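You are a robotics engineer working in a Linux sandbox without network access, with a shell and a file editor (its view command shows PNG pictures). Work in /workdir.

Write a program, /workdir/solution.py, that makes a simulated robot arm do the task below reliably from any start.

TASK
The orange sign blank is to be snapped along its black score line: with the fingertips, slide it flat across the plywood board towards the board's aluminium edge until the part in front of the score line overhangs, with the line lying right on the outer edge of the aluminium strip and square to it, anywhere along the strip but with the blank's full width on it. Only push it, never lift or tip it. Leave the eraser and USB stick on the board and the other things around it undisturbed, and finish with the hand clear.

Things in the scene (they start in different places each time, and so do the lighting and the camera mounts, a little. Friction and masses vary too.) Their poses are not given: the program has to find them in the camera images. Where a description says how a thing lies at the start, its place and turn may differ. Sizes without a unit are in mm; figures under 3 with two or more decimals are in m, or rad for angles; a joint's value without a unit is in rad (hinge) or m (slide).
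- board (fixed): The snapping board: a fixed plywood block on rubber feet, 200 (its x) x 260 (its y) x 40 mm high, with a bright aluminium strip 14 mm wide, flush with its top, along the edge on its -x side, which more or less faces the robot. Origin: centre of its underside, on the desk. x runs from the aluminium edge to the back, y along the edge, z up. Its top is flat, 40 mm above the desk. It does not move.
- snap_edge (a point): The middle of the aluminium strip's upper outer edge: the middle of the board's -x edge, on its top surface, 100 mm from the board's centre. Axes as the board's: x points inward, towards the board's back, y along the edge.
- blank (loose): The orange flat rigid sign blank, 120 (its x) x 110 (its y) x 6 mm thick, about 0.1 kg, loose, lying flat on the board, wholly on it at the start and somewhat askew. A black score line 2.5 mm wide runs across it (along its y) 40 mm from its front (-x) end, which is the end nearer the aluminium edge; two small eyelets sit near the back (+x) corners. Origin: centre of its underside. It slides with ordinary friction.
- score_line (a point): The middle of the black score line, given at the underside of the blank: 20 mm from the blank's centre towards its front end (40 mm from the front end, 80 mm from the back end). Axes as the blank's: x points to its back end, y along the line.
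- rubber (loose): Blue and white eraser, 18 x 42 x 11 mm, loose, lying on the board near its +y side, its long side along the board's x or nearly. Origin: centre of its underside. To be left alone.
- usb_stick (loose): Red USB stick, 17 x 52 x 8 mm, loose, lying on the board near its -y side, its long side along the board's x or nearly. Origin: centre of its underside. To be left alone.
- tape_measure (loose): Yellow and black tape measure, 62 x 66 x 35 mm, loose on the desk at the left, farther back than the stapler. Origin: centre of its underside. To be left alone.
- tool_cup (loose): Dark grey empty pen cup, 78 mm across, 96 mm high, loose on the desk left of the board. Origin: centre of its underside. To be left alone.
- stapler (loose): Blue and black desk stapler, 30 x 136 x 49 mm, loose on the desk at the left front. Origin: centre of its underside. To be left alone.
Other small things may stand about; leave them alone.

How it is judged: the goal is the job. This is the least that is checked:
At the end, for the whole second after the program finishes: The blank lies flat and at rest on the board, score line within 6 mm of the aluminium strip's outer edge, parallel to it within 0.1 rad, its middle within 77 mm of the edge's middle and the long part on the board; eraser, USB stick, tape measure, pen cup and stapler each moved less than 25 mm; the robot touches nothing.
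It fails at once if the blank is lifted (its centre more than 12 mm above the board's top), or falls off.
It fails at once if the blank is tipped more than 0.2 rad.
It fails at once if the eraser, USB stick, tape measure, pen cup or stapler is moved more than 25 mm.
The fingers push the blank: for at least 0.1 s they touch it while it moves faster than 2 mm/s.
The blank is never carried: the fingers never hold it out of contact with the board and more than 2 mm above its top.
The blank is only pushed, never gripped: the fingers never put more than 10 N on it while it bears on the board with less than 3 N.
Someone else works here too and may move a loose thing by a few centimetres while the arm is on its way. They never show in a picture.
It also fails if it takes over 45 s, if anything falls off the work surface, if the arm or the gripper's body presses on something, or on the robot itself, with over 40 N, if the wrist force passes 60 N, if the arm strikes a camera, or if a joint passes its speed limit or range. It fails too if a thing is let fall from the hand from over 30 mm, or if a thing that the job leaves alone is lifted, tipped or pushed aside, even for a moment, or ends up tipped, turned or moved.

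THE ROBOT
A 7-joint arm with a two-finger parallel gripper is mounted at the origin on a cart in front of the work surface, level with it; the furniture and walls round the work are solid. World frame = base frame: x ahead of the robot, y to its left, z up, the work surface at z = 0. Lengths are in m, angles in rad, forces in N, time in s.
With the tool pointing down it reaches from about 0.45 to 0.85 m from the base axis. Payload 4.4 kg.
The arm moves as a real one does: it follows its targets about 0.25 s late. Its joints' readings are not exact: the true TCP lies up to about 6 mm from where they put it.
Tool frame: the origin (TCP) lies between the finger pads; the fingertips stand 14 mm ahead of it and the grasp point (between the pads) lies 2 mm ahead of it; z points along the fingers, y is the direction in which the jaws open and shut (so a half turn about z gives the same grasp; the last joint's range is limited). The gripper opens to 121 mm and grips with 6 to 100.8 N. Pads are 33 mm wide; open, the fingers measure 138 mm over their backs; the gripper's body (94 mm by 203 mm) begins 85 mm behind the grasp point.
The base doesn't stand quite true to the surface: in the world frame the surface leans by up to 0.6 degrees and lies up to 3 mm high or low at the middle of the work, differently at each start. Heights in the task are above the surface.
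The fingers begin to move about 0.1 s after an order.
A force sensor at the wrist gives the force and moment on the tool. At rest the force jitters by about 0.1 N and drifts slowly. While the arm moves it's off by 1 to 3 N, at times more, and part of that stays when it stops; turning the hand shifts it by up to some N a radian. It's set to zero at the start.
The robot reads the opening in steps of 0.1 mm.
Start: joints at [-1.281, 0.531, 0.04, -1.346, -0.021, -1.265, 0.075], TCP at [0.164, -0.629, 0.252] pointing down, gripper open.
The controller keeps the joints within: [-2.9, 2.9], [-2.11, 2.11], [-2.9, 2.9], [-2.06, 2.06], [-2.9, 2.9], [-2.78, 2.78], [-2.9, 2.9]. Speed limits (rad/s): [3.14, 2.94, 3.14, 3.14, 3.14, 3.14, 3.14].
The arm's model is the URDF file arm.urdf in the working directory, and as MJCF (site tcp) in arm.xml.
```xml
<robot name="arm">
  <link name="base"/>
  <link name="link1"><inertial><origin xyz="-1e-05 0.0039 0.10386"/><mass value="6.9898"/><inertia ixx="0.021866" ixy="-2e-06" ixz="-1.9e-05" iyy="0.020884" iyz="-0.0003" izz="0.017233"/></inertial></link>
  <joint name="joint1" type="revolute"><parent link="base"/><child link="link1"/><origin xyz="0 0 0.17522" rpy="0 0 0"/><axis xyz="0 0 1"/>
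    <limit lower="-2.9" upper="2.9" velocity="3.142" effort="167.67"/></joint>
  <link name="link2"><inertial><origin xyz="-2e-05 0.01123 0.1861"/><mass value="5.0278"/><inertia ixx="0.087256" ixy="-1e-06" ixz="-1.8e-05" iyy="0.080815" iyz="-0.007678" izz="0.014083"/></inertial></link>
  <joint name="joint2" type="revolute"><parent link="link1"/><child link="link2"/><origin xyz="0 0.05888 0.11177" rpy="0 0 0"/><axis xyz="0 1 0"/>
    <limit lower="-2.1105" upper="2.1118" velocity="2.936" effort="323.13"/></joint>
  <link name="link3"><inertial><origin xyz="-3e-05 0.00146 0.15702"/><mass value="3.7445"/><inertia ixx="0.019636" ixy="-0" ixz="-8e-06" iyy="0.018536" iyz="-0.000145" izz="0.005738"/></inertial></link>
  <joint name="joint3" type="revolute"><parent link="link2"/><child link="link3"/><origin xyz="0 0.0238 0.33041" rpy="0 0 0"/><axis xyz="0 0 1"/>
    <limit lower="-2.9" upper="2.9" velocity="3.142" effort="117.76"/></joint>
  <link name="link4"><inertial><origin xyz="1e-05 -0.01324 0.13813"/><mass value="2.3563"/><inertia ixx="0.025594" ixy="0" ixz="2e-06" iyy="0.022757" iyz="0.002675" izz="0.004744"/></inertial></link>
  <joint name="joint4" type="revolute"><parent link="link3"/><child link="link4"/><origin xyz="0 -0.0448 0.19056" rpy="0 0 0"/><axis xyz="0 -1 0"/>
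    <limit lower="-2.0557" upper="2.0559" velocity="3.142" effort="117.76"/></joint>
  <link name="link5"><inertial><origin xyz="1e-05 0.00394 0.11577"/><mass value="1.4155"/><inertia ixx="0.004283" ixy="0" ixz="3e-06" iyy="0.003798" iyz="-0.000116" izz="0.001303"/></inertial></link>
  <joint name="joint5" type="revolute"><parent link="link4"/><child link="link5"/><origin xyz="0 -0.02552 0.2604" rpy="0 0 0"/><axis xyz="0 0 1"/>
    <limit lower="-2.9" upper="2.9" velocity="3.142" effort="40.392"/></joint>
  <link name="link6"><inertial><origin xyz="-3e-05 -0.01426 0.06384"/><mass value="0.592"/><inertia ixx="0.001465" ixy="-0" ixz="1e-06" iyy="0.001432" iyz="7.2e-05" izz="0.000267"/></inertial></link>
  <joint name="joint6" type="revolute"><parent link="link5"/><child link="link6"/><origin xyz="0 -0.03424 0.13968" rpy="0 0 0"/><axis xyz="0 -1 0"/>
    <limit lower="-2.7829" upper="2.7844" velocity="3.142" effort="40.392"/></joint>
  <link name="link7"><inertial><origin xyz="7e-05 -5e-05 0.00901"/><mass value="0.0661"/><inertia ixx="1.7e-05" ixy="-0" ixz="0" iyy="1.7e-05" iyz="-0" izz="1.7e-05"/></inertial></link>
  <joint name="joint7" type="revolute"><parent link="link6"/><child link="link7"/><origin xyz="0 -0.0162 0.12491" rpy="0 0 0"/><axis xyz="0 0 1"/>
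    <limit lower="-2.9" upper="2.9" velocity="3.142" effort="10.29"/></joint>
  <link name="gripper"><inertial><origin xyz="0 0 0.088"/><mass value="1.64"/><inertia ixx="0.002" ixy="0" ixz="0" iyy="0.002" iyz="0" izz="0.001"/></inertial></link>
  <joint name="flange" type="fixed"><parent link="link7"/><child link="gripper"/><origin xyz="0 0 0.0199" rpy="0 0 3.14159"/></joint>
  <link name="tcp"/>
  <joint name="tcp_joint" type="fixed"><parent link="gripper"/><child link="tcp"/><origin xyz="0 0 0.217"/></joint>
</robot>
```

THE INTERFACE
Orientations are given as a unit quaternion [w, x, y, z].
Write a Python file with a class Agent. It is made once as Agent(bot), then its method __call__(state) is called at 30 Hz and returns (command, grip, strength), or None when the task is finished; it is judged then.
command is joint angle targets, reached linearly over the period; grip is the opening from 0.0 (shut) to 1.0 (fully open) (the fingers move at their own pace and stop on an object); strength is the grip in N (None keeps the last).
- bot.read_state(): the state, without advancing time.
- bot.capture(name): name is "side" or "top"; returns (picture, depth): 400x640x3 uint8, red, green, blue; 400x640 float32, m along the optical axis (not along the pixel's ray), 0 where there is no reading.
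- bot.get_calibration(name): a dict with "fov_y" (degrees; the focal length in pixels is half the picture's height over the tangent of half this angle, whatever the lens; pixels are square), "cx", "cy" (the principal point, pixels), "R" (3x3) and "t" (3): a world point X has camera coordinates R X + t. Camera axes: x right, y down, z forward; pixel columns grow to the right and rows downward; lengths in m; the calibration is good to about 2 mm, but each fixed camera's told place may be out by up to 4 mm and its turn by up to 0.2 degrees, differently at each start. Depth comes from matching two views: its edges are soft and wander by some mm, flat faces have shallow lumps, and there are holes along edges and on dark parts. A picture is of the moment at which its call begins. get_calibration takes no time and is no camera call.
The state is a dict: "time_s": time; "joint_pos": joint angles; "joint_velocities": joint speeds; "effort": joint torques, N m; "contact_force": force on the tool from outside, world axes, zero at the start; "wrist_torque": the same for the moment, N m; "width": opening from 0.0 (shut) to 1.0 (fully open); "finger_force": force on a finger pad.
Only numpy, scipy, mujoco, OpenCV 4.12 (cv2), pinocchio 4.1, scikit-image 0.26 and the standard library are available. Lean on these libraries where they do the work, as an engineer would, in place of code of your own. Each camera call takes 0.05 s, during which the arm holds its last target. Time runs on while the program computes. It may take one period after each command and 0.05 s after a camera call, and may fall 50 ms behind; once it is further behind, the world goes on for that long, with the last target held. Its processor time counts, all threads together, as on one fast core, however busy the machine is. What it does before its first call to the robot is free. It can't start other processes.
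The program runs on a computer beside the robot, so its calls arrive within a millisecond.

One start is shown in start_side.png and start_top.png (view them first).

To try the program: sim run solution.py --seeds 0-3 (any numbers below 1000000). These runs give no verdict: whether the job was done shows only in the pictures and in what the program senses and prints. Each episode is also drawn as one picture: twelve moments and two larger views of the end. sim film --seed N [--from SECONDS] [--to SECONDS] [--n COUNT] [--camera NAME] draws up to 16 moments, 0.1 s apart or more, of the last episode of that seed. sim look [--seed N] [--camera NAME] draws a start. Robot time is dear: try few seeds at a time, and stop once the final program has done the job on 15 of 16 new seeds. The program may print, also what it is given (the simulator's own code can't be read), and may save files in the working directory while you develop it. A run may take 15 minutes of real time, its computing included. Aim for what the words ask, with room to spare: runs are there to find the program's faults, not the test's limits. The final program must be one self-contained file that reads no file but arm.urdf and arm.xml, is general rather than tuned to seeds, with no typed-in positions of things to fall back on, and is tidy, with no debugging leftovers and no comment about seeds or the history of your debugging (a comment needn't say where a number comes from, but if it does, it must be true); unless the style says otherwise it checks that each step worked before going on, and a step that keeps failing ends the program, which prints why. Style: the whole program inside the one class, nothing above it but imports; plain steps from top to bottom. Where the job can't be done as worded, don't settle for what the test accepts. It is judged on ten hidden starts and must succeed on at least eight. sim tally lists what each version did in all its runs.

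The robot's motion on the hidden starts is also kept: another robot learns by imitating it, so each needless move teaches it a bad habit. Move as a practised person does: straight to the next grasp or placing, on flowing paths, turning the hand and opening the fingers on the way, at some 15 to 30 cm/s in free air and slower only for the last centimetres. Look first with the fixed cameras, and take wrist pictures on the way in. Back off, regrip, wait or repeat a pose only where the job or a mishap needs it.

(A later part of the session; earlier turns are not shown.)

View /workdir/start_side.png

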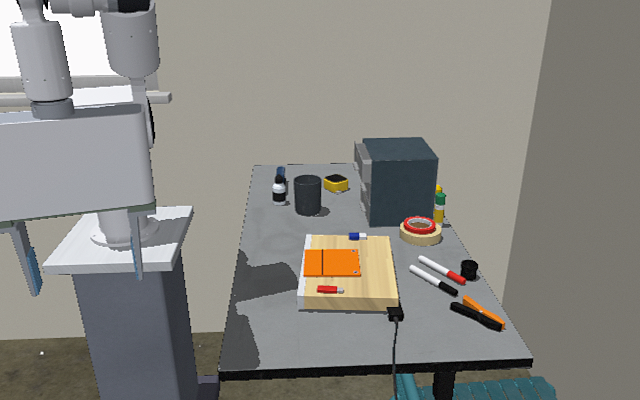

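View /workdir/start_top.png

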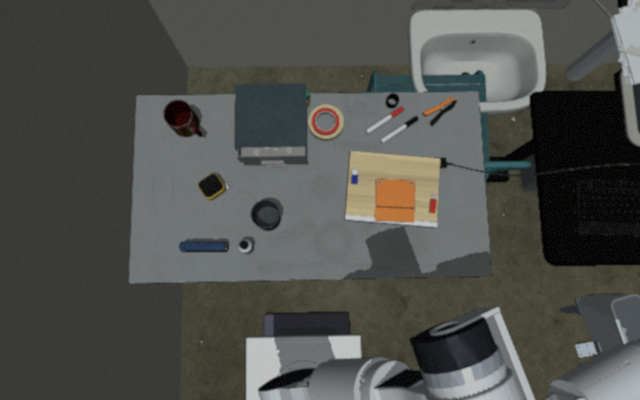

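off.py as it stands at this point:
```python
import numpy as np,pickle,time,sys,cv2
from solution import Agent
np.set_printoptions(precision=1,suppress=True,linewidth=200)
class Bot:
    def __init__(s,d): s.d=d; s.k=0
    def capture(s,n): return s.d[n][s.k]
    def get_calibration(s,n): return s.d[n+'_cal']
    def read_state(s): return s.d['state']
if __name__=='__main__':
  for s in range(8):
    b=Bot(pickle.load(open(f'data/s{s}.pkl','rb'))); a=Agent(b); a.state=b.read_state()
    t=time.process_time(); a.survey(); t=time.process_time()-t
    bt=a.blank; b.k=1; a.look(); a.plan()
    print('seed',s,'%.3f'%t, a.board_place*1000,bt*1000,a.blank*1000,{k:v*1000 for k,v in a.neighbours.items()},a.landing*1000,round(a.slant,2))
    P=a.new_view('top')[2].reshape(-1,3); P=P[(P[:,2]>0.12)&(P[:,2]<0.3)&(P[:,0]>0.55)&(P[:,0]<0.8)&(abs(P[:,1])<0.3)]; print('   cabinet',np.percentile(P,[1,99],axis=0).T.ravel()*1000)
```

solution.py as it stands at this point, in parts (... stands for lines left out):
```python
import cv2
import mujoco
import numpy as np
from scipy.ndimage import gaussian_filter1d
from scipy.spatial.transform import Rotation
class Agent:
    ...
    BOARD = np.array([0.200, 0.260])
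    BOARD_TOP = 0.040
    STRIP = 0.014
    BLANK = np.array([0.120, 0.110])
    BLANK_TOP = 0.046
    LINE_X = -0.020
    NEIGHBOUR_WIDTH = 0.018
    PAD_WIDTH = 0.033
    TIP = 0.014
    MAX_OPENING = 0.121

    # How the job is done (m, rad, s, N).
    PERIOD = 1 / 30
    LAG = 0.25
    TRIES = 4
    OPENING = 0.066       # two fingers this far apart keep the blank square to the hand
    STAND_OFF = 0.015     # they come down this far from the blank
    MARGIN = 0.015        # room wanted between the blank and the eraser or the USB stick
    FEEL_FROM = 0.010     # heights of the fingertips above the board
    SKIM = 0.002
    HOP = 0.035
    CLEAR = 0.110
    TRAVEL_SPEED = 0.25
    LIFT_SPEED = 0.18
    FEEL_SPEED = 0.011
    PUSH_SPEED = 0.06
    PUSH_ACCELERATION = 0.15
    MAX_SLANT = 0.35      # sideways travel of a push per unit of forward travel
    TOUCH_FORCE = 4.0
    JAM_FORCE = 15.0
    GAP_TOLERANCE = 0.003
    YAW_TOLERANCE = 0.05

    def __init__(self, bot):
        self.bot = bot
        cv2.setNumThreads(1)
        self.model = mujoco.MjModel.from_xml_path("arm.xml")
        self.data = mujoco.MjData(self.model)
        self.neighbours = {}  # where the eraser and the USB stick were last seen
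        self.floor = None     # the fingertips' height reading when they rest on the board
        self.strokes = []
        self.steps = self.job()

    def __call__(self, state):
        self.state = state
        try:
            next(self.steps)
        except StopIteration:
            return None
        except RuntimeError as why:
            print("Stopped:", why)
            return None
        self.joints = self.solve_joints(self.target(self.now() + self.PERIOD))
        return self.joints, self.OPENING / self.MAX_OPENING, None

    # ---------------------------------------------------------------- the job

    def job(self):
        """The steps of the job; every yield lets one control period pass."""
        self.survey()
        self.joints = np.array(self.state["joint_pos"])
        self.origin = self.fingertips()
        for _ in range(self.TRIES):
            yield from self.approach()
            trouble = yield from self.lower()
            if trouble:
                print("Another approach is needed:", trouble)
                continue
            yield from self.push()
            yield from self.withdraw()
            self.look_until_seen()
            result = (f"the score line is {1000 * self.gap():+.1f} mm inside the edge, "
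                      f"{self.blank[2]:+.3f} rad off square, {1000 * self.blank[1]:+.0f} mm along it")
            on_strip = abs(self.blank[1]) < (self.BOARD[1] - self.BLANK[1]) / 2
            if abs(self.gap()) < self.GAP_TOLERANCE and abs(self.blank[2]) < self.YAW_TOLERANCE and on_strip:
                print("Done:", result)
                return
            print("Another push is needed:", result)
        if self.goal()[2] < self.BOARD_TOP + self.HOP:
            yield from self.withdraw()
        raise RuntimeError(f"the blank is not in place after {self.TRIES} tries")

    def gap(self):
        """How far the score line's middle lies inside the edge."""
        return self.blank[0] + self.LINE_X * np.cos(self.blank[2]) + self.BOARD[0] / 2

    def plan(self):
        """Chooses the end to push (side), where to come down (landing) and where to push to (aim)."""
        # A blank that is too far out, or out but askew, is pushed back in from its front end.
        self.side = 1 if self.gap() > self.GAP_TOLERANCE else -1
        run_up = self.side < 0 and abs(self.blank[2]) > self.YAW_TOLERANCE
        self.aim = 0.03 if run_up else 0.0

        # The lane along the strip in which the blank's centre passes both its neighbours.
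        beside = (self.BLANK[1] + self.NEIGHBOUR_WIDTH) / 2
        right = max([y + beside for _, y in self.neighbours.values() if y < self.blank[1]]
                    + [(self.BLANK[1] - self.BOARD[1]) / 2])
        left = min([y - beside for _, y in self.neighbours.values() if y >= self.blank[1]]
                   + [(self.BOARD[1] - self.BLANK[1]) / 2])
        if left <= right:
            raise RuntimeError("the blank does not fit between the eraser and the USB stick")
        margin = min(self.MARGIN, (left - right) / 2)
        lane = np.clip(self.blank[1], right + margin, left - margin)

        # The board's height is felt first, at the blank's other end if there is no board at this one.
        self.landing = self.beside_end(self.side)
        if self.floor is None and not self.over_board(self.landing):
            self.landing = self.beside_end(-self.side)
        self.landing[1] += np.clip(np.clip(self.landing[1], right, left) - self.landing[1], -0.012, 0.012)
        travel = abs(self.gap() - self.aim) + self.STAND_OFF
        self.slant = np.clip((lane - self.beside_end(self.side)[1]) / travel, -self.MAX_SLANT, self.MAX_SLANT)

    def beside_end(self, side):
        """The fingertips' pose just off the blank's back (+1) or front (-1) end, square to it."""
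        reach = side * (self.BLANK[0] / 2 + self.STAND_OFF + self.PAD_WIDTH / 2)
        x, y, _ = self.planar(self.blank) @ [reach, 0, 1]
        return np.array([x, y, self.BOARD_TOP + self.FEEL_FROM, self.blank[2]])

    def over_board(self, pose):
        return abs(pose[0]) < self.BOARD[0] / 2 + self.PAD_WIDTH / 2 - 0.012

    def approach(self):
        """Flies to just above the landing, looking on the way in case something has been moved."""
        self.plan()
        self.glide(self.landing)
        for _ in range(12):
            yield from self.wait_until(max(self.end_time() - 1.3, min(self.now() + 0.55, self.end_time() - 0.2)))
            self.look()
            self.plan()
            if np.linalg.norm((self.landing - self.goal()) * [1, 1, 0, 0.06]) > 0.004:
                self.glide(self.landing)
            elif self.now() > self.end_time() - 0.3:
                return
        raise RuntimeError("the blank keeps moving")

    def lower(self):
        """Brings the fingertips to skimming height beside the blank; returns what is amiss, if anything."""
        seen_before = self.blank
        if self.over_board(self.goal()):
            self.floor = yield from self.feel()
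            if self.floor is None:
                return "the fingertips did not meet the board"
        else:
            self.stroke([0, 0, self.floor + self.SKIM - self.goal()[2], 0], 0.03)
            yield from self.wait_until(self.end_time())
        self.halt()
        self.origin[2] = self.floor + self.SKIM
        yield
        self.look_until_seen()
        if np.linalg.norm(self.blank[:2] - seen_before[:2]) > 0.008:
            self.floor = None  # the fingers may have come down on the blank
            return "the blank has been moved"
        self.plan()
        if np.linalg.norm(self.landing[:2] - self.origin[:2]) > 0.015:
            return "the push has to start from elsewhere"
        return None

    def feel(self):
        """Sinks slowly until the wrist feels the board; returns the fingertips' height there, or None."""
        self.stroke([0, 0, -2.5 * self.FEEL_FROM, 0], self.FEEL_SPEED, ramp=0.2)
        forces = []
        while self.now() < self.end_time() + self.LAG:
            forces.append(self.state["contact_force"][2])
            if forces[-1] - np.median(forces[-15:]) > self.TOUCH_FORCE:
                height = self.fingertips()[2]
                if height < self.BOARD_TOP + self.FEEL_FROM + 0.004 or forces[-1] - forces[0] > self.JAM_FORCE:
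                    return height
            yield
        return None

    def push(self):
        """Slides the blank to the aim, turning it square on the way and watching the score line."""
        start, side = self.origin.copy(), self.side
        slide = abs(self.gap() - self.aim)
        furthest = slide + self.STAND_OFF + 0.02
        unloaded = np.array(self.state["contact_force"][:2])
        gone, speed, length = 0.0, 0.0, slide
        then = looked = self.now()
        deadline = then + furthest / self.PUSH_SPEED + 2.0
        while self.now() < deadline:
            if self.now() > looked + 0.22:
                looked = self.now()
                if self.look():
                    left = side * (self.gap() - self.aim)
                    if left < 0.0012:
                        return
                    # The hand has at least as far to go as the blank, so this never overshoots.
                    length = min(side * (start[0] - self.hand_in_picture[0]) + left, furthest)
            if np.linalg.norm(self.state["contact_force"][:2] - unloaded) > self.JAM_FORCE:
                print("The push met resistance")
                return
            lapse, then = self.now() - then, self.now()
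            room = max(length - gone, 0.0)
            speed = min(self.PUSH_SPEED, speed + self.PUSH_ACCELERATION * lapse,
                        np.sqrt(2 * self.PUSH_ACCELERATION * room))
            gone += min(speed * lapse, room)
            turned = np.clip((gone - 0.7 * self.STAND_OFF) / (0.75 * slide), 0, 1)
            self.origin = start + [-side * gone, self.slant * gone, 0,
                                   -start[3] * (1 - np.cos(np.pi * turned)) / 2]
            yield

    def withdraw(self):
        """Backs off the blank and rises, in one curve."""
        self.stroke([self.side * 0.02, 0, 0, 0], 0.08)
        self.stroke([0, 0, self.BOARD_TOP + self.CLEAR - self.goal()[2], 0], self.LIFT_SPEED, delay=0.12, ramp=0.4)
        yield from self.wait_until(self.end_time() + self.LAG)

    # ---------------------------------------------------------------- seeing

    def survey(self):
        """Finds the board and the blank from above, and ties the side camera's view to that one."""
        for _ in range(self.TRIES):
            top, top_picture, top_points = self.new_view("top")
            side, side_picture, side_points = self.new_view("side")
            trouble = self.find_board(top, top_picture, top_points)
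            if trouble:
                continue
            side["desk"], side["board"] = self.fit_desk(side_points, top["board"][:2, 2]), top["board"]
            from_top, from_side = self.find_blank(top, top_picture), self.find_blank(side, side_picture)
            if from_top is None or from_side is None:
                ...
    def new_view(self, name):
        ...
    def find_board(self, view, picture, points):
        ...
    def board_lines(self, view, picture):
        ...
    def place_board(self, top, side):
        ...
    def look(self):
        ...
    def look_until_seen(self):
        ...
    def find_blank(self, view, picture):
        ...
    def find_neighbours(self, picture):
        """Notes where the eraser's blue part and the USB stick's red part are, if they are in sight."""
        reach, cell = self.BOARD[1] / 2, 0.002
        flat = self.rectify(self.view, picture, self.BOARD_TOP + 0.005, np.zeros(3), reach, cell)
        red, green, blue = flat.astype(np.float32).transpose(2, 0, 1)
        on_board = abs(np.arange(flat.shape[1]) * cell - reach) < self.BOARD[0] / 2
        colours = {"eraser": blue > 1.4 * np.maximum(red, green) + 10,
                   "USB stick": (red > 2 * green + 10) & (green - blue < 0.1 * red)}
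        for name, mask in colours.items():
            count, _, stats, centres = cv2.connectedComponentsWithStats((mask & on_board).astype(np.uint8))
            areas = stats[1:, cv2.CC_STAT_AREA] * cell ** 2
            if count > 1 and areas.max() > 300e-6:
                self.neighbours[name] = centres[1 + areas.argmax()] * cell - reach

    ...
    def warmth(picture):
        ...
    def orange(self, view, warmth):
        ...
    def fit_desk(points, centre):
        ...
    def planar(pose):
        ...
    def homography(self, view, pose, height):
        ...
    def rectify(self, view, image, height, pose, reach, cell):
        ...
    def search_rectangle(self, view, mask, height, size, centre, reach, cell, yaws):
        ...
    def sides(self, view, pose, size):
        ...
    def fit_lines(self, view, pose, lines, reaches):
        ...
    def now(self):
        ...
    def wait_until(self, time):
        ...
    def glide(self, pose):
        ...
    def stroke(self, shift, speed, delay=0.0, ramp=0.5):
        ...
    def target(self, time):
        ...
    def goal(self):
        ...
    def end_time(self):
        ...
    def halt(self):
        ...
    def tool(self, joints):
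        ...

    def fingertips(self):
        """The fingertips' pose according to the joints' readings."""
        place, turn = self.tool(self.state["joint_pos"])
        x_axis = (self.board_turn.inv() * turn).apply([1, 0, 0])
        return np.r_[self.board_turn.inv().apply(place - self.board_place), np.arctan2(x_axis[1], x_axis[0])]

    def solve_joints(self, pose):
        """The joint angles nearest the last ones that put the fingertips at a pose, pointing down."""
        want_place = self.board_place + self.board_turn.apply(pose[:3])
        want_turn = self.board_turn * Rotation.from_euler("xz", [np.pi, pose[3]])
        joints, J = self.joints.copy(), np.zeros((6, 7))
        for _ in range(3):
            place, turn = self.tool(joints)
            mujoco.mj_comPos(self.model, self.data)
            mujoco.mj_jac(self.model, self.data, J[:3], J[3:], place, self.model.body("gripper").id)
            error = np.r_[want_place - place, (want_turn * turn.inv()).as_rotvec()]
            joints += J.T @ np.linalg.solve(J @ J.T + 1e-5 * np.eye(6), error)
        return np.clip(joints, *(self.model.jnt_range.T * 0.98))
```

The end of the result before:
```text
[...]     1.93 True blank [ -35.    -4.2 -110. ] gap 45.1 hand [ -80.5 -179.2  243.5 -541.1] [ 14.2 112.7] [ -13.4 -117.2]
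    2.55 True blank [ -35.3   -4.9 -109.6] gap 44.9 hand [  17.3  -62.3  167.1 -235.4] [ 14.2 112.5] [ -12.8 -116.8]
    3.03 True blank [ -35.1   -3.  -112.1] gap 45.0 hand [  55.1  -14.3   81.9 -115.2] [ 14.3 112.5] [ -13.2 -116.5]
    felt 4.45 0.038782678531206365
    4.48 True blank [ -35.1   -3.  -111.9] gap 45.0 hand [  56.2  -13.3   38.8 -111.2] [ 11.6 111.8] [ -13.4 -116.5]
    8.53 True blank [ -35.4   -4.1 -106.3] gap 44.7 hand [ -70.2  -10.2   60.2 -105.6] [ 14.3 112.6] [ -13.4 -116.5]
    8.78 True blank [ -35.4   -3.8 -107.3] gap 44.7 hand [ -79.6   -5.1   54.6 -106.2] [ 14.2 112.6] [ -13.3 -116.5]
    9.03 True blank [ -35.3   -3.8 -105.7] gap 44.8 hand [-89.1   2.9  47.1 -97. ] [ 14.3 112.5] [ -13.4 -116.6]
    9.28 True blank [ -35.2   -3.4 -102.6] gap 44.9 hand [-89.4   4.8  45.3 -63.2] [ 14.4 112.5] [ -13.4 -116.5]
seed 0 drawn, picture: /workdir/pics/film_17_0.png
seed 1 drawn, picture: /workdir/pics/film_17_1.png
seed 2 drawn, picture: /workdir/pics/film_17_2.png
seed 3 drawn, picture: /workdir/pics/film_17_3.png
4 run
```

```bash
cd /workdir; python3 -c "
import pickle,numpy as np
from off import *
np.set_printoptions(precision=2,suppress=True,linewidth=200)
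for k in (247576,331921,291109,288284,555257,506439):
    L=pickle.load(open('data/r_%d.pkl'%k,'rb'))['log']; print(k,'min q4',L[:,15].min().round(3),'max|q|',abs(L[:,12:19]).max(0))
L=pickle.load(open('data/r_331921.pkl','rb'))['log']
for i,r in enumerate(L):
    if 4.7<r[0]<5.6 or i%5==0:
        v=np.linalg.norm(L[i,5:8]-L[max(i-1,0),5:8])/max(L[i,0]-L[max(i-1,0),0],1e-3)
        print('%.2f'%r[0],r[1:4]*1000,r[5:8]*1000,r[9:12],'v %.0f'%(v*1000))
b=Bot(pickle.load(open('data/s3.pkl','rb'))); a=Agent(b); a.state=b.read_state(); a.survey(); a.joints=L[-1,12:19].copy()
for x in (0,-.03,-.06,-.09,-.12):
    for _ in range(5): a.joints=a.solve_joints(np.array([x,0,.042,0]))
    print(x,a.joints[3],np.hypot(*a.tool(a.joints)[0][:2]))
"
```

View /workdir/pics/film_17_2.png

```text
247576 min q4 -1.879 max|q| [1.28 0.69 0.3  1.88 0.23 1.27 0.39]
331921 min q4 -2.009 max|q| [1.28 0.6  0.47 2.01 0.33 1.27 0.18]
291109 min q4 -1.767 max|q| [1.28 0.72 0.31 1.77 0.22 1.27 0.48]
288284 min q4 -1.897 max|q| [1.28 0.65 0.35 1.9  0.23 1.27 0.41]
555257 min q4 -1.871 max|q| [1.28 0.69 0.35 1.87 0.26 1.27 0.25]
506439 min q4 -1.943 max|q| [1.28 0.62 0.33 1.94 0.24 1.27 0.22]
0.00 [-412.97 -407.99  235.43] [-412.97 -407.99  235.43] [0. 0. 0.] v 0
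0.33 [-410.21 -405.66  235.43] [-412.88 -408.05  235.54] [-0.26  0.04  0.17] v 3
0.49 [-394.31 -392.19  235.43] [-410.6 -405.9  235.3] [-0.59 -0.23  0.65] v 44
0.66 [-365.28 -367.59  235.43] [-400.13 -395.75  235.01] [-0.68 -0.81 -0.85] v 131
0.82 [-333.49 -340.65  235.43] [-375.47 -376.44  235.63] [-0.77 -0.58 -0.51] v 214
0.99 [-301.69 -313.71  235.43] [-345.63 -352.01  236.09] [ 0.17 -0.76  0.42] v 240
1.16 [-269.91 -286.78  235.43] [-314.39 -325.84  236.26] [-1.63 -0.96 -2.12] v 248
1.32 [-238.12 -259.84  235.43] [-282.7  -299.21  236.2 ] [0.7  0.65 0.97] v 249
1.49 [-206.32 -232.9   235.43] [-251.02 -272.47  235.77] [-0.03  1.04  0.45] v 249
1.66 [-174.55 -205.97  235.43] [-219.31 -245.68  235.59] [-0.58  2.63 -1.01] v 249
1.82 [-142.75 -179.03  235.43] [-187.62 -218.76  235.53] [1.09 1.84 2.18] v 249
1.99 [-110.96 -152.09  235.43] [-155.93 -191.88  235.47] [-0.14  0.94 -0.3 ] v 250
2.16 [ -79.18 -125.16  233.77] [-124.16 -165.06  235.39] [ 1.95  1.99 -0.94] v 250
2.38 [-37.62 -89.55 214.16] [ -83.42 -130.74  233.07] [0.55 1.71 1.97] v 233
2.54 [  0.44 -46.23 185.73] [ -51.88 -103.95  220.43] [-0.41  1.07  1.03] v 295
2.71 [ 39.8    0.81 155.75] [-15.04 -66.34 196.91] [ 0.76 -2.42  1.28] v 378
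2.88 [ 65.66  24.01 125.74] [ 23.36 -23.19 169.17] [ 0.18  3.65 -0.3 ] v 369
3.09 [73.52 25.24 91.48] [ 58.36  14.05 132.12] [ 0.57  2.41 -1.61] v 244
3.26 [64.85  1.   81.24] [ 68.72  21.92 104.68] [ 1.66  3.96 -1.39] v 144
3.42 [62.03 -6.81 73.83] [66.48  8.65 88.55] [1.9  1.69 0.11] v 125
3.64 [62.03 -6.81 55.76] [62.97 -4.5  75.91] [ 0.93  0.88 -0.77] v 65
3.81 [62.03 -6.81 48.17] [62.13 -7.   62.85] [ 0.46  0.85 -0.09] v 86
3.98 [62.03 -6.81 46.33] [61.61 -6.93 52.54] [-0.44  1.63 -1.17] v 43
4.14 [62.03 -6.81 44.5 ] [62.12 -6.76 48.4 ] [0.55 1.7  0.34] v 18
4.31 [62.03 -6.81 42.67] [62.23 -6.77 45.93] [0.66 1.13 0.04] v 15
4.47 [62.03 -6.81 40.83] [62.15 -6.84 43.77] [0.29 1.34 0.26] v 12
4.64 [62.03 -6.81 39.  ] [62.09 -6.86 41.75] [0.64 1.19 0.31] v 11
4.71 [62.03 -6.81 38.27] [62.13 -6.84 41.03] [0.56 0.6  0.1 ] v 10
4.74 [62.03 -6.81 37.9 ] [62.09 -6.81 40.62] [0.75 1.25 0.14] v 12
4.78 [62.03 -6.81 37.53] [62.1  -6.83 40.25] [0.35 1.32 0.34] v 11
4.81 [62.03 -6.81 37.17] [62.04 -6.84 39.85] [0.26 1.41 0.38] v 12
4.84 [62.03 -6.81 41.69] [62.02 -6.82 39.69] [-3.01  3.69 18.87] v 5
4.88 [62.03 -6.81 41.69] [62.04 -6.84 39.71] [-4.05  3.57 21.31] v 1
4.96 [61.87 -6.81 41.69] [62.05 -6.82 39.7 ] [-4.28  3.19 19.03] v 0
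4.99 [61.53 -6.79 41.69] [62.07 -6.81 39.73] [-3.21  2.68 11.87] v 1
5.03 [61.03 -6.77 41.69] [62.1  -6.84 39.79] [-2.41  2.61  6.66] v 2
5.06 [60.37 -6.74 41.69] [62.06 -6.83 39.78] [-1.35  2.54  3.71] v 1
5.09 [59.53 -6.71 41.69] [62.07 -6.84 39.8 ] [-0.88  1.92  1.52] v 1
5.12 [58.53 -6.67 41.69] [62.09 -6.86 39.87] [0.56 1.12 0.38] v 2
5.16 [54.99 -6.52 41.69] [62.06 -6.78 40.02] [0.62 0.99 0.12] v 5
5.24 [53.41 -6.45 41.69] [61.23 -6.52 40.4 ] [ 0.41  1.9  -0.22] v 11
5.28 [51.66 -6.37 41.69] [60.65 -6.47 40.57] [1.03 1.24 0.17] v 18
5.31 [49.74 -6.29 41.69] [59.87 -6.43 40.75] [0.44 1.34 0.15] v 24
5.34 [47.74 -6.21 41.69] [58.86 -6.36 40.91] [0.18 0.96 0.02] v 31
5.38 [45.74 -6.12 41.69] [57.83 -6.21 41.  ] [ 0.3   1.1  -0.82] v 31
5.41 [40.74 -5.91 41.69] [56.74 -6.06 41.12] [ 0.24  0.97 -0.64] v 33
5.49 [38.74 -5.83 41.69] [53.56 -5.65 41.4 ] [ 0.77  1.51 -0.16] v 39
5.53 [36.74 -5.74 41.69] [52.16 -5.65 41.51] [1.05 1.29 0.61] v 42
5.56 [34.74 -5.66 41.69] [50.68 -5.66 41.59] [1.93 1.28 0.42] v 45
5.59 [32.74 -5.57 41.69] [49.05 -5.71 41.65] [ 1.13  1.92 -0.25] v 49
5.62 [30.74 -5.49 41.69] [47.16 -5.71 41.65] [0.22 1.88 0.02] v 57
5.84 [17.74 -4.94 41.69] [34.75 -5.72 41.8 ] [1.31 1.42 0.05] v 55
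6.06 [ 4.74 -4.39 41.69] [21.74 -5.25 41.82] [1.06 0.79 0.74] v 56
6.28 [-6.5  -3.91 41.69] [ 8.67 -4.64 41.76] [0.51 1.54 0.71] v 60
6.49 [-9.65 -3.78 41.69] [-2.75 -4.18 41.78] [ 0.45  1.04 -0.66] v 49
6.66 [-9.66 -3.78 41.69] [-7.29 -3.98 41.76] [ 0.36  1.12 -0.04] v 16
6.88 [-9.66 -3.78 41.69] [-8.88 -3.82 41.7 ] [1.05 1.59 0.63] v 3
7.09 [-7.49 -3.78 41.69] [-9.36 -3.75 41.67] [0.97 1.43 0.58] v 1
7.26 [ 4.21 -3.78 46.57] [-8.48 -4.25 42.  ] [-0.29  1.06 -0.31] v 19
7.42 [10.3  -3.78 68.23] [-1.1  -5.18 45.87] [ 0.05  1.06 -0.27] v 70
7.59 [10.34 -3.78 98.1 ] [ 6.55 -3.22 60.44] [-0.21  1.37 -1.35] v 127
7.76 [ 10.34  -3.78 127.65] [ 9.95 -3.43 86.17] [ 0.45 -0.83  1.65] v 166
7.92 [ 10.34  -3.78 146.8 ] [ 11.09  -3.76 114.31] [-0.06  0.44  1.36] v 165
8.09 [ 10.34  -3.78 150.  ] [ 11.45  -3.87 136.27] [0.01 1.7  0.73] v 102
8.26 [ 10.34  -3.78 150.  ] [ 10.74  -3.76 145.56] [0.03 1.23 0.2 ] v 33
0 -1.9076201299334001 0.5639759596064564
-0.03 -1.9825785773260953 0.5355611180299035
-0.06 -2.014586 0.5326084070763613
-0.09 -2.014586 0.5459865254946886
-0.12 -2.014586 0.5543405204209079
```

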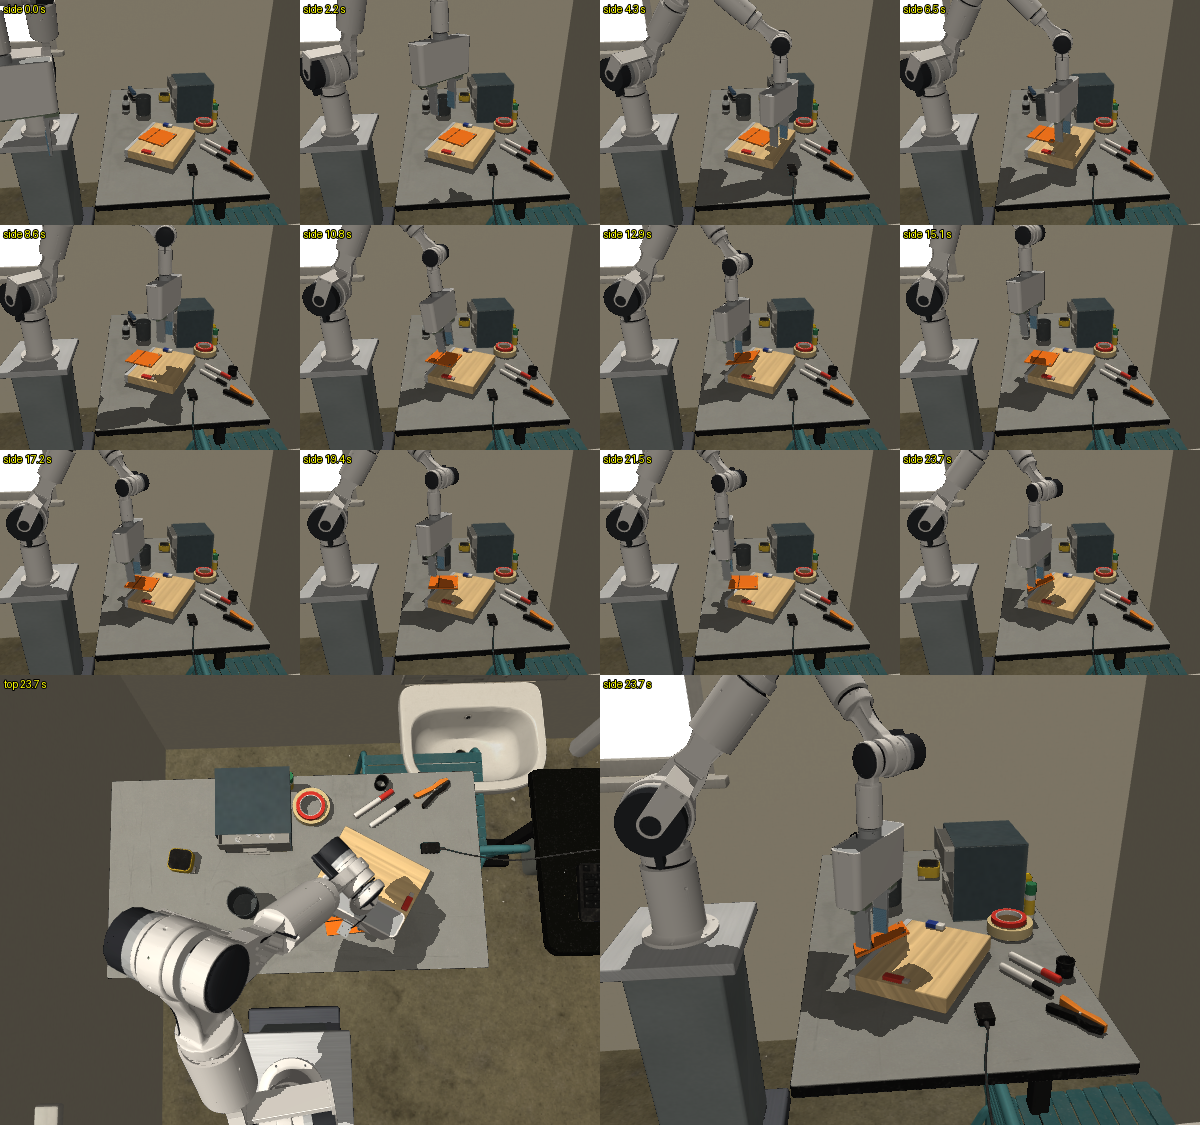

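```bash
cd /workdir; cat > reach.py <<'E'
from off import *
import mujoco
from scipy.spatial.transform import Rotation
np.set_printoptions(precision=2,suppress=True,linewidth=200)
b=Bot(pickle.load(open('data/s3.pkl','rb'))); a=Agent(b)
def ik(p,q3):
    q=np.array([-.3,.5,q3,-1.8,0,-.9,.3]); J=np.zeros((6,7)); W=Rotation.from_euler('xz',[np.pi,-0.0])
    for _ in range(60):
        pl,t=a.tool(q); mujoco.mj_comPos(a.model,a.data); mujoco.mj_jac(a.model,a.data,J[:3],J[3:],pl,a.model.body('gripper').id); J[:,2]=0
        q+=0.5*J.T@np.linalg.solve(J@J.T+1e-5*np.eye(6),np.r_[p-pl,(W*t.inv()).as_rotvec()])
    return q
for q3 in (.47,.04,-.2,-.4,-.6,-.9):
    print(q3,[round(float(ik(np.array([r*np.cos(-.3),r*np.sin(-.3),.042]),q3)[3]),2) for r in (.44,.46,.48,.5,.52,.56,.7)], ik(np.array([.48,-.15,.042]),q3))
E
python3 reach.py
```

```text
0.47 [-2.25, -2.2, -2.15, -2.1, -2.05, -1.94, -1.52] [-0.58  0.47  0.47 -2.09 -0.35 -0.65  0.12]
0.04 [-2.14, -2.09, -2.04, -1.99, -1.94, -1.83, -1.4] [-0.26  0.52  0.04 -1.98 -0.03 -0.64 -0.2 ]
-0.2 [-2.08, -2.03, -1.98, -1.93, -1.87, -1.77, -1.34] [-0.08  0.57 -0.2  -1.92  0.18 -0.67 -0.39]
-0.4 [-2.03, -1.98, -1.93, -1.88, -1.82, -1.71, -1.29] [ 0.05  0.64 -0.4  -1.87  0.36 -0.71 -0.56]
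-0.6 [-1.98, -1.93, -1.88, -1.83, -1.78, -1.67, -1.24] [ 0.16  0.72 -0.6  -1.82  0.56 -0.77 -0.74]
-0.9 [-1.92, -1.88, -1.82, -1.77, -1.72, -1.61, -1.19] [ 0.29  0.89 -0.9  -1.77  0.86 -0.93 -0.98]
```

```bash
cd /workdir; python3 - <<'E'
s=open('solution.py').read()
a=s.index("    # How the job is done"); b=s.index("    # ---------------------------------------------------------------- seeing")
s=s[:a]+'''    # How the job is done (m, rad, s, N).
    PERIOD = 1 / 30
    LAG = 0.25
    TRIES = 4
    ELBOW = -0.25         # joint 3; swung this way, the arm reaches further in towards its base
    OPENING = 0.066       # two fingers this far apart keep the blank square to the hand
    STAND_OFF = 0.013     # they come down this far behind the blank
    MARGIN = 0.015        # room wanted between the blank and the eraser or the USB stick
    FEEL_FROM = 0.010     # this and the next three are heights of the fingertips above the board
    SKIM = 0.002
    HOP = 0.035
    CLEAR = 0.110
    TRAVEL_SPEED = 0.25
    LIFT_SPEED = 0.18
    FEEL_SPEED = 0.010
    PUSH_SPEED = 0.06
    PUSH_ACCELERATION = 0.15
    MAX_SLANT = 0.35      # sideways travel of a push per unit of forward travel
    TOUCH_FORCE = 4.0
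    JAM_FORCE = 15.0
    GAP_TOLERANCE = 0.003
    YAW_TOLERANCE = 0.05

    def __init__(self, bot):
        self.bot = bot
        cv2.setNumThreads(1)
        self.model = mujoco.MjModel.from_xml_path("arm.xml")
        self.data = mujoco.MjData(self.model)
        self.neighbours = {}  # the y at which the eraser and the USB stick were last seen
        self.floor = None     # the fingertips' height reading when they rest on the board
        self.strokes = []
        self.steps = self.job()

    def __call__(self, state):
        self.state = state
        try:
            next(self.steps)
            self.joints = self.solve_joints(self.now() + self.PERIOD)
        except StopIteration:
            return None
        except RuntimeError as why:
            print("Stopped:", why)
            return None
        return self.joints, self.OPENING / self.MAX_OPENING, None

    # ---------------------------------------------------------------- the job

    def job(self):
        """The steps of the job; every yield lets one control period pass."""
        self.survey()
        self.joints = np.array(self.state["joint_pos"])
        self.origin, self.first_elbow, self.set_off = self.fingertips(), self.joints[2], self.now()
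        for _ in range(self.TRIES):
            yield from self.approach()
            trouble = yield from self.lower()
            if trouble:
                print("Not ready to push:", trouble)
                continue
            yield from self.push()
            yield from self.withdraw()
            self.look_until_seen()
            if self.gap() < self.GAP_TOLERANCE:
                self.conclude()
                return
            print(f"The push fell {1000 * self.gap():.0f} mm short")
        if self.goal()[2] < self.BOARD_TOP + self.HOP:
            yield from self.withdraw()
        raise RuntimeError(f"the blank is not in place after {self.TRIES} tries")

    def gap(self):
        """How far the score line's middle lies inside the edge."""
        return self.blank[0] + self.LINE_X * np.cos(self.blank[2]) + self.BOARD[0] / 2

    def on_blank(self, x):
        """The point of the board's frame that lies at x on the blank's middle line."""
        return (self.planar(self.blank) @ [x, 0, 1])[:2]

    def plan(self):
        """Chooses where the fingertips come down (landing) and how far sideways they steer (slant)."""
        # The lane along the strip in which the blank's centre passes both its neighbours.
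        beside = (self.BLANK[1] + self.NEIGHBOUR_WIDTH) / 2
        strip_end = (self.BOARD[1] - self.BLANK[1]) / 2
        right = max([-strip_end] + [y + beside for y in self.neighbours.values() if y < self.blank[1]])
        left = min([strip_end] + [y - beside for y in self.neighbours.values() if y >= self.blank[1]])
        if left <= right:
            raise RuntimeError("the blank does not fit between the eraser and the USB stick")
        margin = min(self.MARGIN, (left - right) / 2)
        lane = np.clip(self.blank[1], right + margin, left - margin)

        x, y = self.on_blank(self.BLANK[0] / 2 + self.STAND_OFF + self.PAD_WIDTH / 2)
        travel = max(self.gap(), 0.0) + self.STAND_OFF
        self.slant = np.clip((lane - y) / travel, -self.MAX_SLANT, self.MAX_SLANT)
        # Just behind the blank and square to it, a little off its middle if a neighbour is close.
        y += np.clip(np.clip(y, right, left) - y, -0.010, 0.010)
        surface = self.BOARD_TOP
        if self.floor is None and not self.over_board(x):
            # There is no board to feel behind the blank, so the height is taken from the blank's top.
            (x, y), surface = self.on_blank(self.BLANK[0] / 6), self.BLANK_TOP
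        self.landing = np.array([x, y, surface + self.FEEL_FROM, self.blank[2]])

    def over_board(self, x):
        """Whether at least half of each fingertip has the board beneath it."""
        return x < self.BOARD[0] / 2

    def approach(self):
        """Flies to the landing, looking on the way in case something has been moved."""
        self.plan()
        self.glide(self.landing)
        for _ in range(12):
            yield from self.wait_until(np.clip(self.now() + 0.55, self.end_time() - 1.3, self.end_time() - 0.2))
            self.look()
            self.plan()
            if np.linalg.norm((self.landing - self.goal()) * [1, 1, 1, self.BLANK[0] / 2]) > 0.004:
                self.glide(self.landing)
            elif self.now() > self.end_time() - 0.3:
                return
        raise RuntimeError("the blank keeps moving")

    def lower(self):
        """Brings the fingertips to skimming height behind the blank; returns what is amiss, if anything."""
        blank_before, above = self.blank, self.goal()
        if self.floor is None or self.over_board(above[0]):
            touch = yield from self.feel()
            self.halt()
            if touch is None:
                self.floor = None
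                yield from self.wait_until(self.now() + self.stroke(above - self.goal(), self.LIFT_SPEED))
                return "the fingertips felt nothing"
            self.origin[2] = touch + self.SKIM
            self.floor = touch - (above[2] - self.FEEL_FROM - self.BOARD_TOP)
            yield
        else:
            self.stroke([0, 0, self.floor + self.SKIM - above[2], 0], self.LIFT_SPEED)
            yield from self.wait_until(self.end_time())
            self.halt()
        self.look_until_seen()
        if np.linalg.norm(self.blank[:2] - blank_before[:2]) > 0.008:
            self.floor = None  # the fingers may have come down on the blank
            return "the blank has been moved"
        self.plan()
        if np.linalg.norm(self.landing[:2] - above[:2]) > 0.015:
            return "the fingertips are not yet behind the blank"
        return None

    def feel(self):
        """Sinks slowly until the wrist feels something; returns the fingertips' height there, or None."""
        # The force reading is unsteady until the arm has slowed down, so only a hard knock counts till then.
        slow_below = self.goal()[2] + 0.004
        self.stroke([0, 0, -2.5 * self.FEEL_FROM, 0], self.FEEL_SPEED, ramp=0.2)
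        forces = []
        while self.now() < self.end_time() + self.LAG:
            forces.append(self.state["contact_force"][2])
            height = self.fingertips()[2]
            if forces[-1] - np.median(forces[-15:]) > (self.TOUCH_FORCE if height < slow_below else self.JAM_FORCE):
                return height
            yield
        return None

    def push(self):
        """Slides the blank to the edge, turning it square on the way and watching the score line."""
        start, slide = self.origin.copy(), self.gap()
        furthest = slide + self.STAND_OFF + 0.02
        unloaded = np.array(self.state["contact_force"][:2])
        gone, speed, length = 0.0, 0.0, slide
        then = looked = self.now()
        deadline = then + furthest / self.PUSH_SPEED + 2.0
        while self.gap() > 0.0012 and self.now() < deadline:
            if np.linalg.norm(self.state["contact_force"][:2] - unloaded) > self.JAM_FORCE:
                print("The push met resistance")
                return
            lapse, then = self.now() - then, self.now()
            room = max(length - gone, 0.0)
            speed = min(self.PUSH_SPEED, speed + self.PUSH_ACCELERATION * lapse,
                        np.sqrt(2 * self.PUSH_ACCELERATION * room))
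            gone += min(speed * lapse, room)
            turned = np.clip((gone - 0.7 * self.STAND_OFF) / max(0.75 * slide, 0.010), 0, 1)
            self.origin = start + [-gone, self.slant * gone, 0, -start[3] * (1 - np.cos(np.pi * turned)) / 2]
            yield
            if self.now() > looked + 0.22:
                looked = self.now()
                if self.look():
                    # The hand has at least as far to go as the score line has, so this does not overshoot.
                    length = min(start[0] - self.hand_in_picture[0] + self.gap(), furthest)
                    if abs(self.on_blank(self.BLANK[0] / 2)[1] - self.hand_in_picture[1]) > 0.025:
                        print("The blank is slipping off the fingers")
                        return

    def withdraw(self):
        """Backs off the blank and rises, in one curve."""
        self.stroke([0.02, 0, 0, 0], self.TRAVEL_SPEED)
        self.stroke([0, 0, self.BOARD_TOP + self.CLEAR - self.goal()[2], 0], self.LIFT_SPEED, delay=0.12, ramp=0.4)
        yield from self.wait_until(self.end_time() + self.LAG)

    def conclude(self):
        """Reports how the blank lies; its front end is too near the arm's base for it to be pushed back."""
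        result = (f"the score line is {1000 * self.gap():+.1f} mm inside the edge, "
                  f"{self.blank[2]:+.3f} rad off square and {1000 * self.blank[1]:+.0f} mm from the strip's middle")
        on_strip = abs(self.blank[1]) < (self.BOARD[1] - self.BLANK[1]) / 2
        if abs(self.gap()) > self.GAP_TOLERANCE or abs(self.blank[2]) > self.YAW_TOLERANCE or not on_strip:
            raise RuntimeError(f"{result}, which pushing further cannot mend")
        print("Done:", result)

'''+s[b:]
s=s.replace('''"""Notes where the eraser's blue part and the USB stick's red part are, if they are in sight."""''','''"""Notes the y of the eraser's blue part and of the USB stick's red part, if they are in sight."""''')
s=s.replace("centres[1 + areas.argmax()] * cell - reach","centres[1 + areas.argmax(), 1] * cell - reach")
a=s.index("    def solve_joints")
s=s[:a]+'''    def solve_joints(self, time):
        """The joint angles that put the fingertips on their target for a time, pointing down."""
        pose = self.target(time)
        want_place = self.board_place + self.board_turn.apply(pose[:3])
        want_turn = self.board_turn * Rotation.from_euler("xz", [np.pi, pose[3]])
        joints, J = self.joints.copy(), np.zeros((6, 7))
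        swung = (1 - np.cos(np.pi * min((time - self.set_off) / 2.5, 1))) / 2  # during the first flight
        joints[2] = self.first_elbow + swung * (self.ELBOW - self.first_elbow)
        for _ in range(3):
            place, turn = self.tool(joints)
            mujoco.mj_comPos(self.model, self.data)
            mujoco.mj_jac(self.model, self.data, J[:3], J[3:], place, self.model.body("gripper").id)
            J[:, 2] = 0
            error = np.r_[want_place - place, (want_turn * turn.inv()).as_rotvec()]
            joints += J.T @ np.linalg.solve(J @ J.T + 1e-5 * np.eye(6), error)
        if np.any(abs(joints) > self.model.jnt_range[:, 1] - 0.02) or np.linalg.norm(error) > 0.002:
            raise RuntimeError("the arm cannot reach where the fingertips have to go")
        return joints
'''
s=s.replace("        self.neighbours = {}","        self.neighbours = {}")
open('solution.py','w').write(s)
t=open('tail.txt').read().replace("*[v*1000 for v in s.neighbours.values()]","np.array(list(s.neighbours.values()))*1000")
open('tail.txt','w').write(t)
E
cat > inj.txt <<'E'


_Dev = Agent
class Agent(_Dev):
    def __init__(s, bot):
        super().__init__(bot)
        k = int(abs(bot.get_calibration('top')['t'][0]) * 1e7)
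        s.mode = {331921: 'steer', 205443: 'short', 274856: 'noroom'}[k]; s.pushes = 0
        print('MODE', s.mode)
    def over_board(s, x):
        return x < 0.02 if s.mode == 'noroom' else super().over_board(x)
    def find_neighbours(s, p):
        super().find_neighbours(p)
        if s.mode == 'steer': s.neighbours['eraser'] = 0.062
    def feel(s):
        r = yield from super().feel(); s.pushes += 1
        return r + 0.007 if s.mode == 'short' and s.pushes == 1 else r
E
cat solution.py tail.txt inj.txt > dev.py; sim run dev.py --seeds 1-3 | cut -c1-140
```

```text
seed 1: ran (9.57 s, 0.06 s of it while the program computed)
  peaks (forces smoothed over 0.04 s; joint_speed as a share of its limit): {'wrist_N': 15.64, 'joint_speed': 0.19}
  printed:
    MODE steer
    board [ 506.3 -160.7   -0. ] [  1.1   8.7 157.5] blank [-30.   -3.4 -28.6] [  62.  -115.4]
    2.26 True blank [-29.8  -3.3 -29.2] gap 50.2 hand [-106.4 -147.1  235.7 -535.4] [  62.  -115.4]
    2.88 True blank [-29.8  -4.7 -26.1] gap 50.2 hand [  11.4  -48.   169.4 -177.6] [  62.  -115.1]
    3.36 True blank [-29.7  -3.6 -30.8] gap 50.3 hand [ 57.9  -7.2  84.3 -35. ] [  62.  -115.4]
    felt 4.71 0.040499561230209265
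    4.74 True blank [-29.7  -3.6 -30. ] gap 50.3 hand [ 59.5  -6.   40.5 -28.6] [  62.  -115.4]
    5.03 True blank [-29.7  -3.6 -30. ] gap 50.3 hand [ 59.5  -5.9  40.8 -28.9] [  62.  -115.5]
    5.28 True blank [-29.7  -3.5 -30.4] gap 50.3 hand [ 54.2  -6.   42.  -27.7] [  62.  -115.4]
    5.53 True blank [-29.6  -4.1 -31.5] gap 50.4 hand [ 42.3  -8.8  42.5 -23.7] [  62.  -115.4]
    5.78 True blank [-43.1  -7.5 -18.3] gap 36.9 hand [ 28.  -11.6  42.6 -10.9] [  62.  -115.5]
    6.03 True blank [-57.8 -11.1 -11.6] gap 22.2 hand [ 13.2 -14.   42.6  -2.4] [  62.  -115.4]
    6.28 True blank [-71.7 -14.   -8.5] gap 8.3 hand [ -0.7 -16.3  42.6  -0.6] [  62.  -115.4]
    6.53 True blank [-78.5 -14.9  -4.3] gap 1.5 hand [ -7.4 -17.4  42.6  -0.4] [  62.  -115.4]
    6.78 True blank [-79.5 -15.3  -5.7] gap 0.5 hand [ -8.5 -17.4  42.5   0.3] [  62.  -115.4]
    8.22 True blank [-79.9 -14.9  -2.9] gap 0.1 hand [ 11.  -17.5 147.5  -0. ] [  62.  -115.4]
    Done: the score line is +0.1 mm inside the edge, -0.003 rad off square and -15 mm from the strip's middle
    saved 331921
seed 2: ran (17.47 s, 0.05 s of it while the program computed)
  peaks (forces smoothed over 0.04 s; joint_speed as a share of its limit): {'wrist_N': 13.15, 'joint_speed': 0.17}
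  printed:
    MODE short
    board [ 548.9 -227.3    1.1] [  11.9   -1.7 -527.9] blank [ -23.6    8.9 -139.7] [ 115.7 -114.5]
    2.05 True blank [ -24.1    9.1 -141.8] gap 56.1 hand [  -8.5 -206.3  242.5 -384.5] [ 115.5 -114.3]
    2.67 True blank [ -24.1    9.  -142.1] gap 56.1 hand [  43.6  -61.9  167.6 -209.8] [ 114.8 -114.3]
    3.15 True blank [ -23.8    9.8 -138.8] gap 56.4 hand [  64.3   -6.8   82.2 -143.7] [ 115.4 -114.4]
    felt 4.77 0.03780457911641569
    4.80 True blank [ -23.7    9.7 -139.6] gap 56.5 hand [  65.    -3.6   37.8 -139.7] [ 115.4 -114.3]
    5.08 True blank [ -23.6    9.8 -139.9] gap 56.6 hand [  64.2   -3.6   43.  -140.2] [ 115.4 -114.2]
    5.33 True blank [ -23.6    9.8 -139.6] gap 56.6 hand [  59.8   -2.8   46.3 -139.9] [ 115.4 -114.3]
    5.58 True blank [ -23.6    9.8 -136.8] gap 56.6 hand [  47.9   -0.6   46.7 -120.1] [ 115.4 -114.4]
    5.83 True blank [ -23.7    9.8 -135.1] gap 56.5 hand [ 33.6   2.   46.9 -62.5] [ 115.4 -114.2]
    6.08 True blank [ -23.9    9.9 -134.8] gap 56.3 hand [ 18.7   4.7  46.9 -15.7] [ 115.4 -114.3]
    6.33 True blank [ -24.1    9.8 -140. ] gap 56.1 hand [ 3.8  7.4 46.8 -2.7] [ 115.4 -114.3]
    6.58 True blank [ -24.1    9.7 -142.5] gap 56.1 hand [-11.   10.2  46.8  -0. ] [ 115.4 -114.3]
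    6.83 False blank [ -24.1    9.7 -142.5] gap 56.1 hand [-11.   10.2  46.8  -0. ] [ 115.4 -114.1]
    7.08 False blank [ -24.1    9.7 -142.5] gap 56.1 hand [-11.   10.2  46.8  -0. ] [ 115.4 -114.1]
    7.33 True blank [ -24.6    9.8 -129.7] gap 55.6 hand [-24.4  12.5  46.7  -0. ] [ 115.4 -114. ]
    7.58 True blank [ -24.5    9.8 -130.8] gap 55.6 hand [-24.5  12.5  46.8  -0. ] [ 115.4 -114.2]
    7.83 True blank [ -24.6    9.8 -130.6] gap 55.6 hand [-24.5  12.5  46.8   0.1] [ 115.4 -114.1]
    8.08 True blank [ -24.6    9.8 -129.9] gap 55.6 hand [-24.5  12.5  46.8   0. ] [ 115.4 -114.2]
    8.33 True blank [ -24.6    9.8 -129.6] gap 55.6 hand [-24.5  12.5  46.8   0.1] [ 115.4 -114.3]
    9.75 True blank [ -24.1    9.  -142.4] gap 56.1 hand [ -4.6  12.5 147.4   0. ] [ 115.5 -114.1]
    The push fell 56 mm short
    10.37 True blank [ -24.1    9.1 -141.8] gap 56.1 hand [ 40.6   2.2 150.5 -90.4] [ 115.6 -114.2]
    10.98 True blank [ -24.     9.7 -136.1] gap 56.2 hand [  64.4   -3.3   96.2 -141.6] [ 115.6 -114.3]
    felt 12.60 0.03783907282104951
    12.63 True blank [ -23.6    9.8 -139.8] gap 56.6 hand [  64.4   -3.6   37.8 -142.2] [ 115.6 -114.3]
    12.92 True blank [ -23.6    9.8 -139.6] gap 56.6 hand [  64.4   -3.5   38.1 -142.3] [ 115.6 -114.3]
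    13.17 True blank [ -23.6    9.8 -139.2] gap 56.6 hand [  58.9   -2.7   39.1 -142.4] [ 115.6 -114.4]
    13.42 True blank [ -24.2    9.5 -129.6] gap 56.0 hand [  47.4   -0.5   39.8 -122.2] [ 115.6 -114.4]
    13.67 True blank [-38.5   7.4 -70.4] gap 41.5 hand [ 33.1   2.2  39.9 -63.4] [ 115.6 -114.4]
    13.92 True blank [-53.4   6.3 -24. ] gap 26.6 hand [ 18.2   4.7  39.9 -15.6] [ 115.6 -114.6]
    14.17 True blank [-68.    7.9 -11.6] gap 12.0 hand [ 3.5  7.3 39.9 -2.6] [ 115.6 -114.3]
    14.42 True blank [-77.2   9.5  -8.1] gap 2.8 hand [-5.6  9.  39.9  0.1] [ 115.6 -114.2]
    14.67 True blank [-79.5   9.7  -6.6] gap 0.5 hand [-7.8  9.3 39.8  0.1] [ 115.6 -114.3]
    16.12 True blank [-80.3   9.   -3.9] gap -0.3 hand [ 11.5   9.4 147.3  -0.1] [ 115.5 -114.3]
    Done: the score line is -0.3 mm inside the edge, -0.004 rad off square and +9 mm from the strip's middle
    saved 205443
seed 3: ran (10.42 s, 0.07 s of it while the program computed)
  peaks (forces smoothed over 0.04 s; joint_speed as a share of its limit): {'wrist_N': 16.09, 'joint_speed': 0.19}
  printed:
    MODE noroom
    board [ 507.7 -246.6   -1.9] [   2.2  -11.2 -134.8] blank [ -34.8   -3.2 -111.2] [ 112.6 -116.6]
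    1.77 True blank [ -34.9   -3.2 -111.1] gap 45.2 hand [-133.8 -191.4  244.9 -585.3] [ 112.6 -117.4]
    2.38 True blank [ -35.3   -5.2 -108.6] gap 44.8 hand [ -49.8  -62.4  177.7 -255.7] [ 112.6 -116.9]
    2.87 True blank [ -35.1   -4.2 -110.6] gap 45.1 hand [ -15.6   -6.7   92.8 -116.8] [ 112.1 -115.9]
    felt 4.32 0.04544049356653784
    4.35 True blank [ -35.    -4.  -111.3] gap 45.1 hand [ -14.9   -5.3   45.4 -111.1] [ 113.2 -115.6]
    Not ready to push: the fingertips are not yet behind the blank
    4.97 True blank [ -34.9   -4.  -111.1] gap 45.3 hand [  -7.4   -6.6   68.3 -112.2] [ 113.2 -115.6]
    5.28 True blank [ -34.8   -3.  -111.8] gap 45.4 hand [  38.9  -13.2   72.4 -110.4] [ 111.8 -116.6]
    5.83 True blank [ -34.9   -3.  -111. ] gap 45.2 hand [  53.8  -14.2   46.5 -111.5] [ 109.8 -116.5]
    6.12 True blank [ -34.9   -3.  -111.5] gap 45.3 hand [  54.   -14.    42.4 -111.1] [ 109.1 -116.6]
    6.37 True blank [ -34.8   -3.  -112.5] gap 45.3 hand [  48.6  -13.3   40.9 -111.1] [ 109.1 -116.5]
    6.62 True blank [ -34.7   -3.  -112.3] gap 45.4 hand [ 36.9 -11.2  41.5 -87.9] [ 109.1 -116.6]
    6.87 True blank [-48.6  -5.9 -37.6] gap 31.4 hand [ 22.7  -8.7  41.6 -33. ] [ 109.1 -116.5]
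    7.12 True blank [-63.5  -5.5 -10. ] gap 16.5 hand [ 7.9 -6.1 41.5 -6.1] [ 109.1 -116.1]
    7.37 True blank [-75.4  -3.9  -3.4] gap 4.6 hand [-3.9 -4.1 41.5 -0.9] [ 109.1 -115.9]
    7.62 True blank [-79.   -3.3  -4.4] gap 1.0 hand [-7.6 -3.5 41.4 -0.1] [ 109.1 -115.9]
    9.07 True blank [-79.6  -3.4  -1.3] gap 0.4 hand [ 11.4  -3.3 147.4  -0. ] [ 112.5 -116.4]
    Done: the score line is +0.4 mm inside the edge, -0.001 rad off square and -3 mm from the strip's middle
    saved 274856
seed 1 drawn, picture: /workdir/pics/film_20_1.png
seed 2 drawn, picture: /workdir/pics/film_20_2.png
seed 3 drawn, picture: /workdir/pics/film_20_3.png
3 run
```

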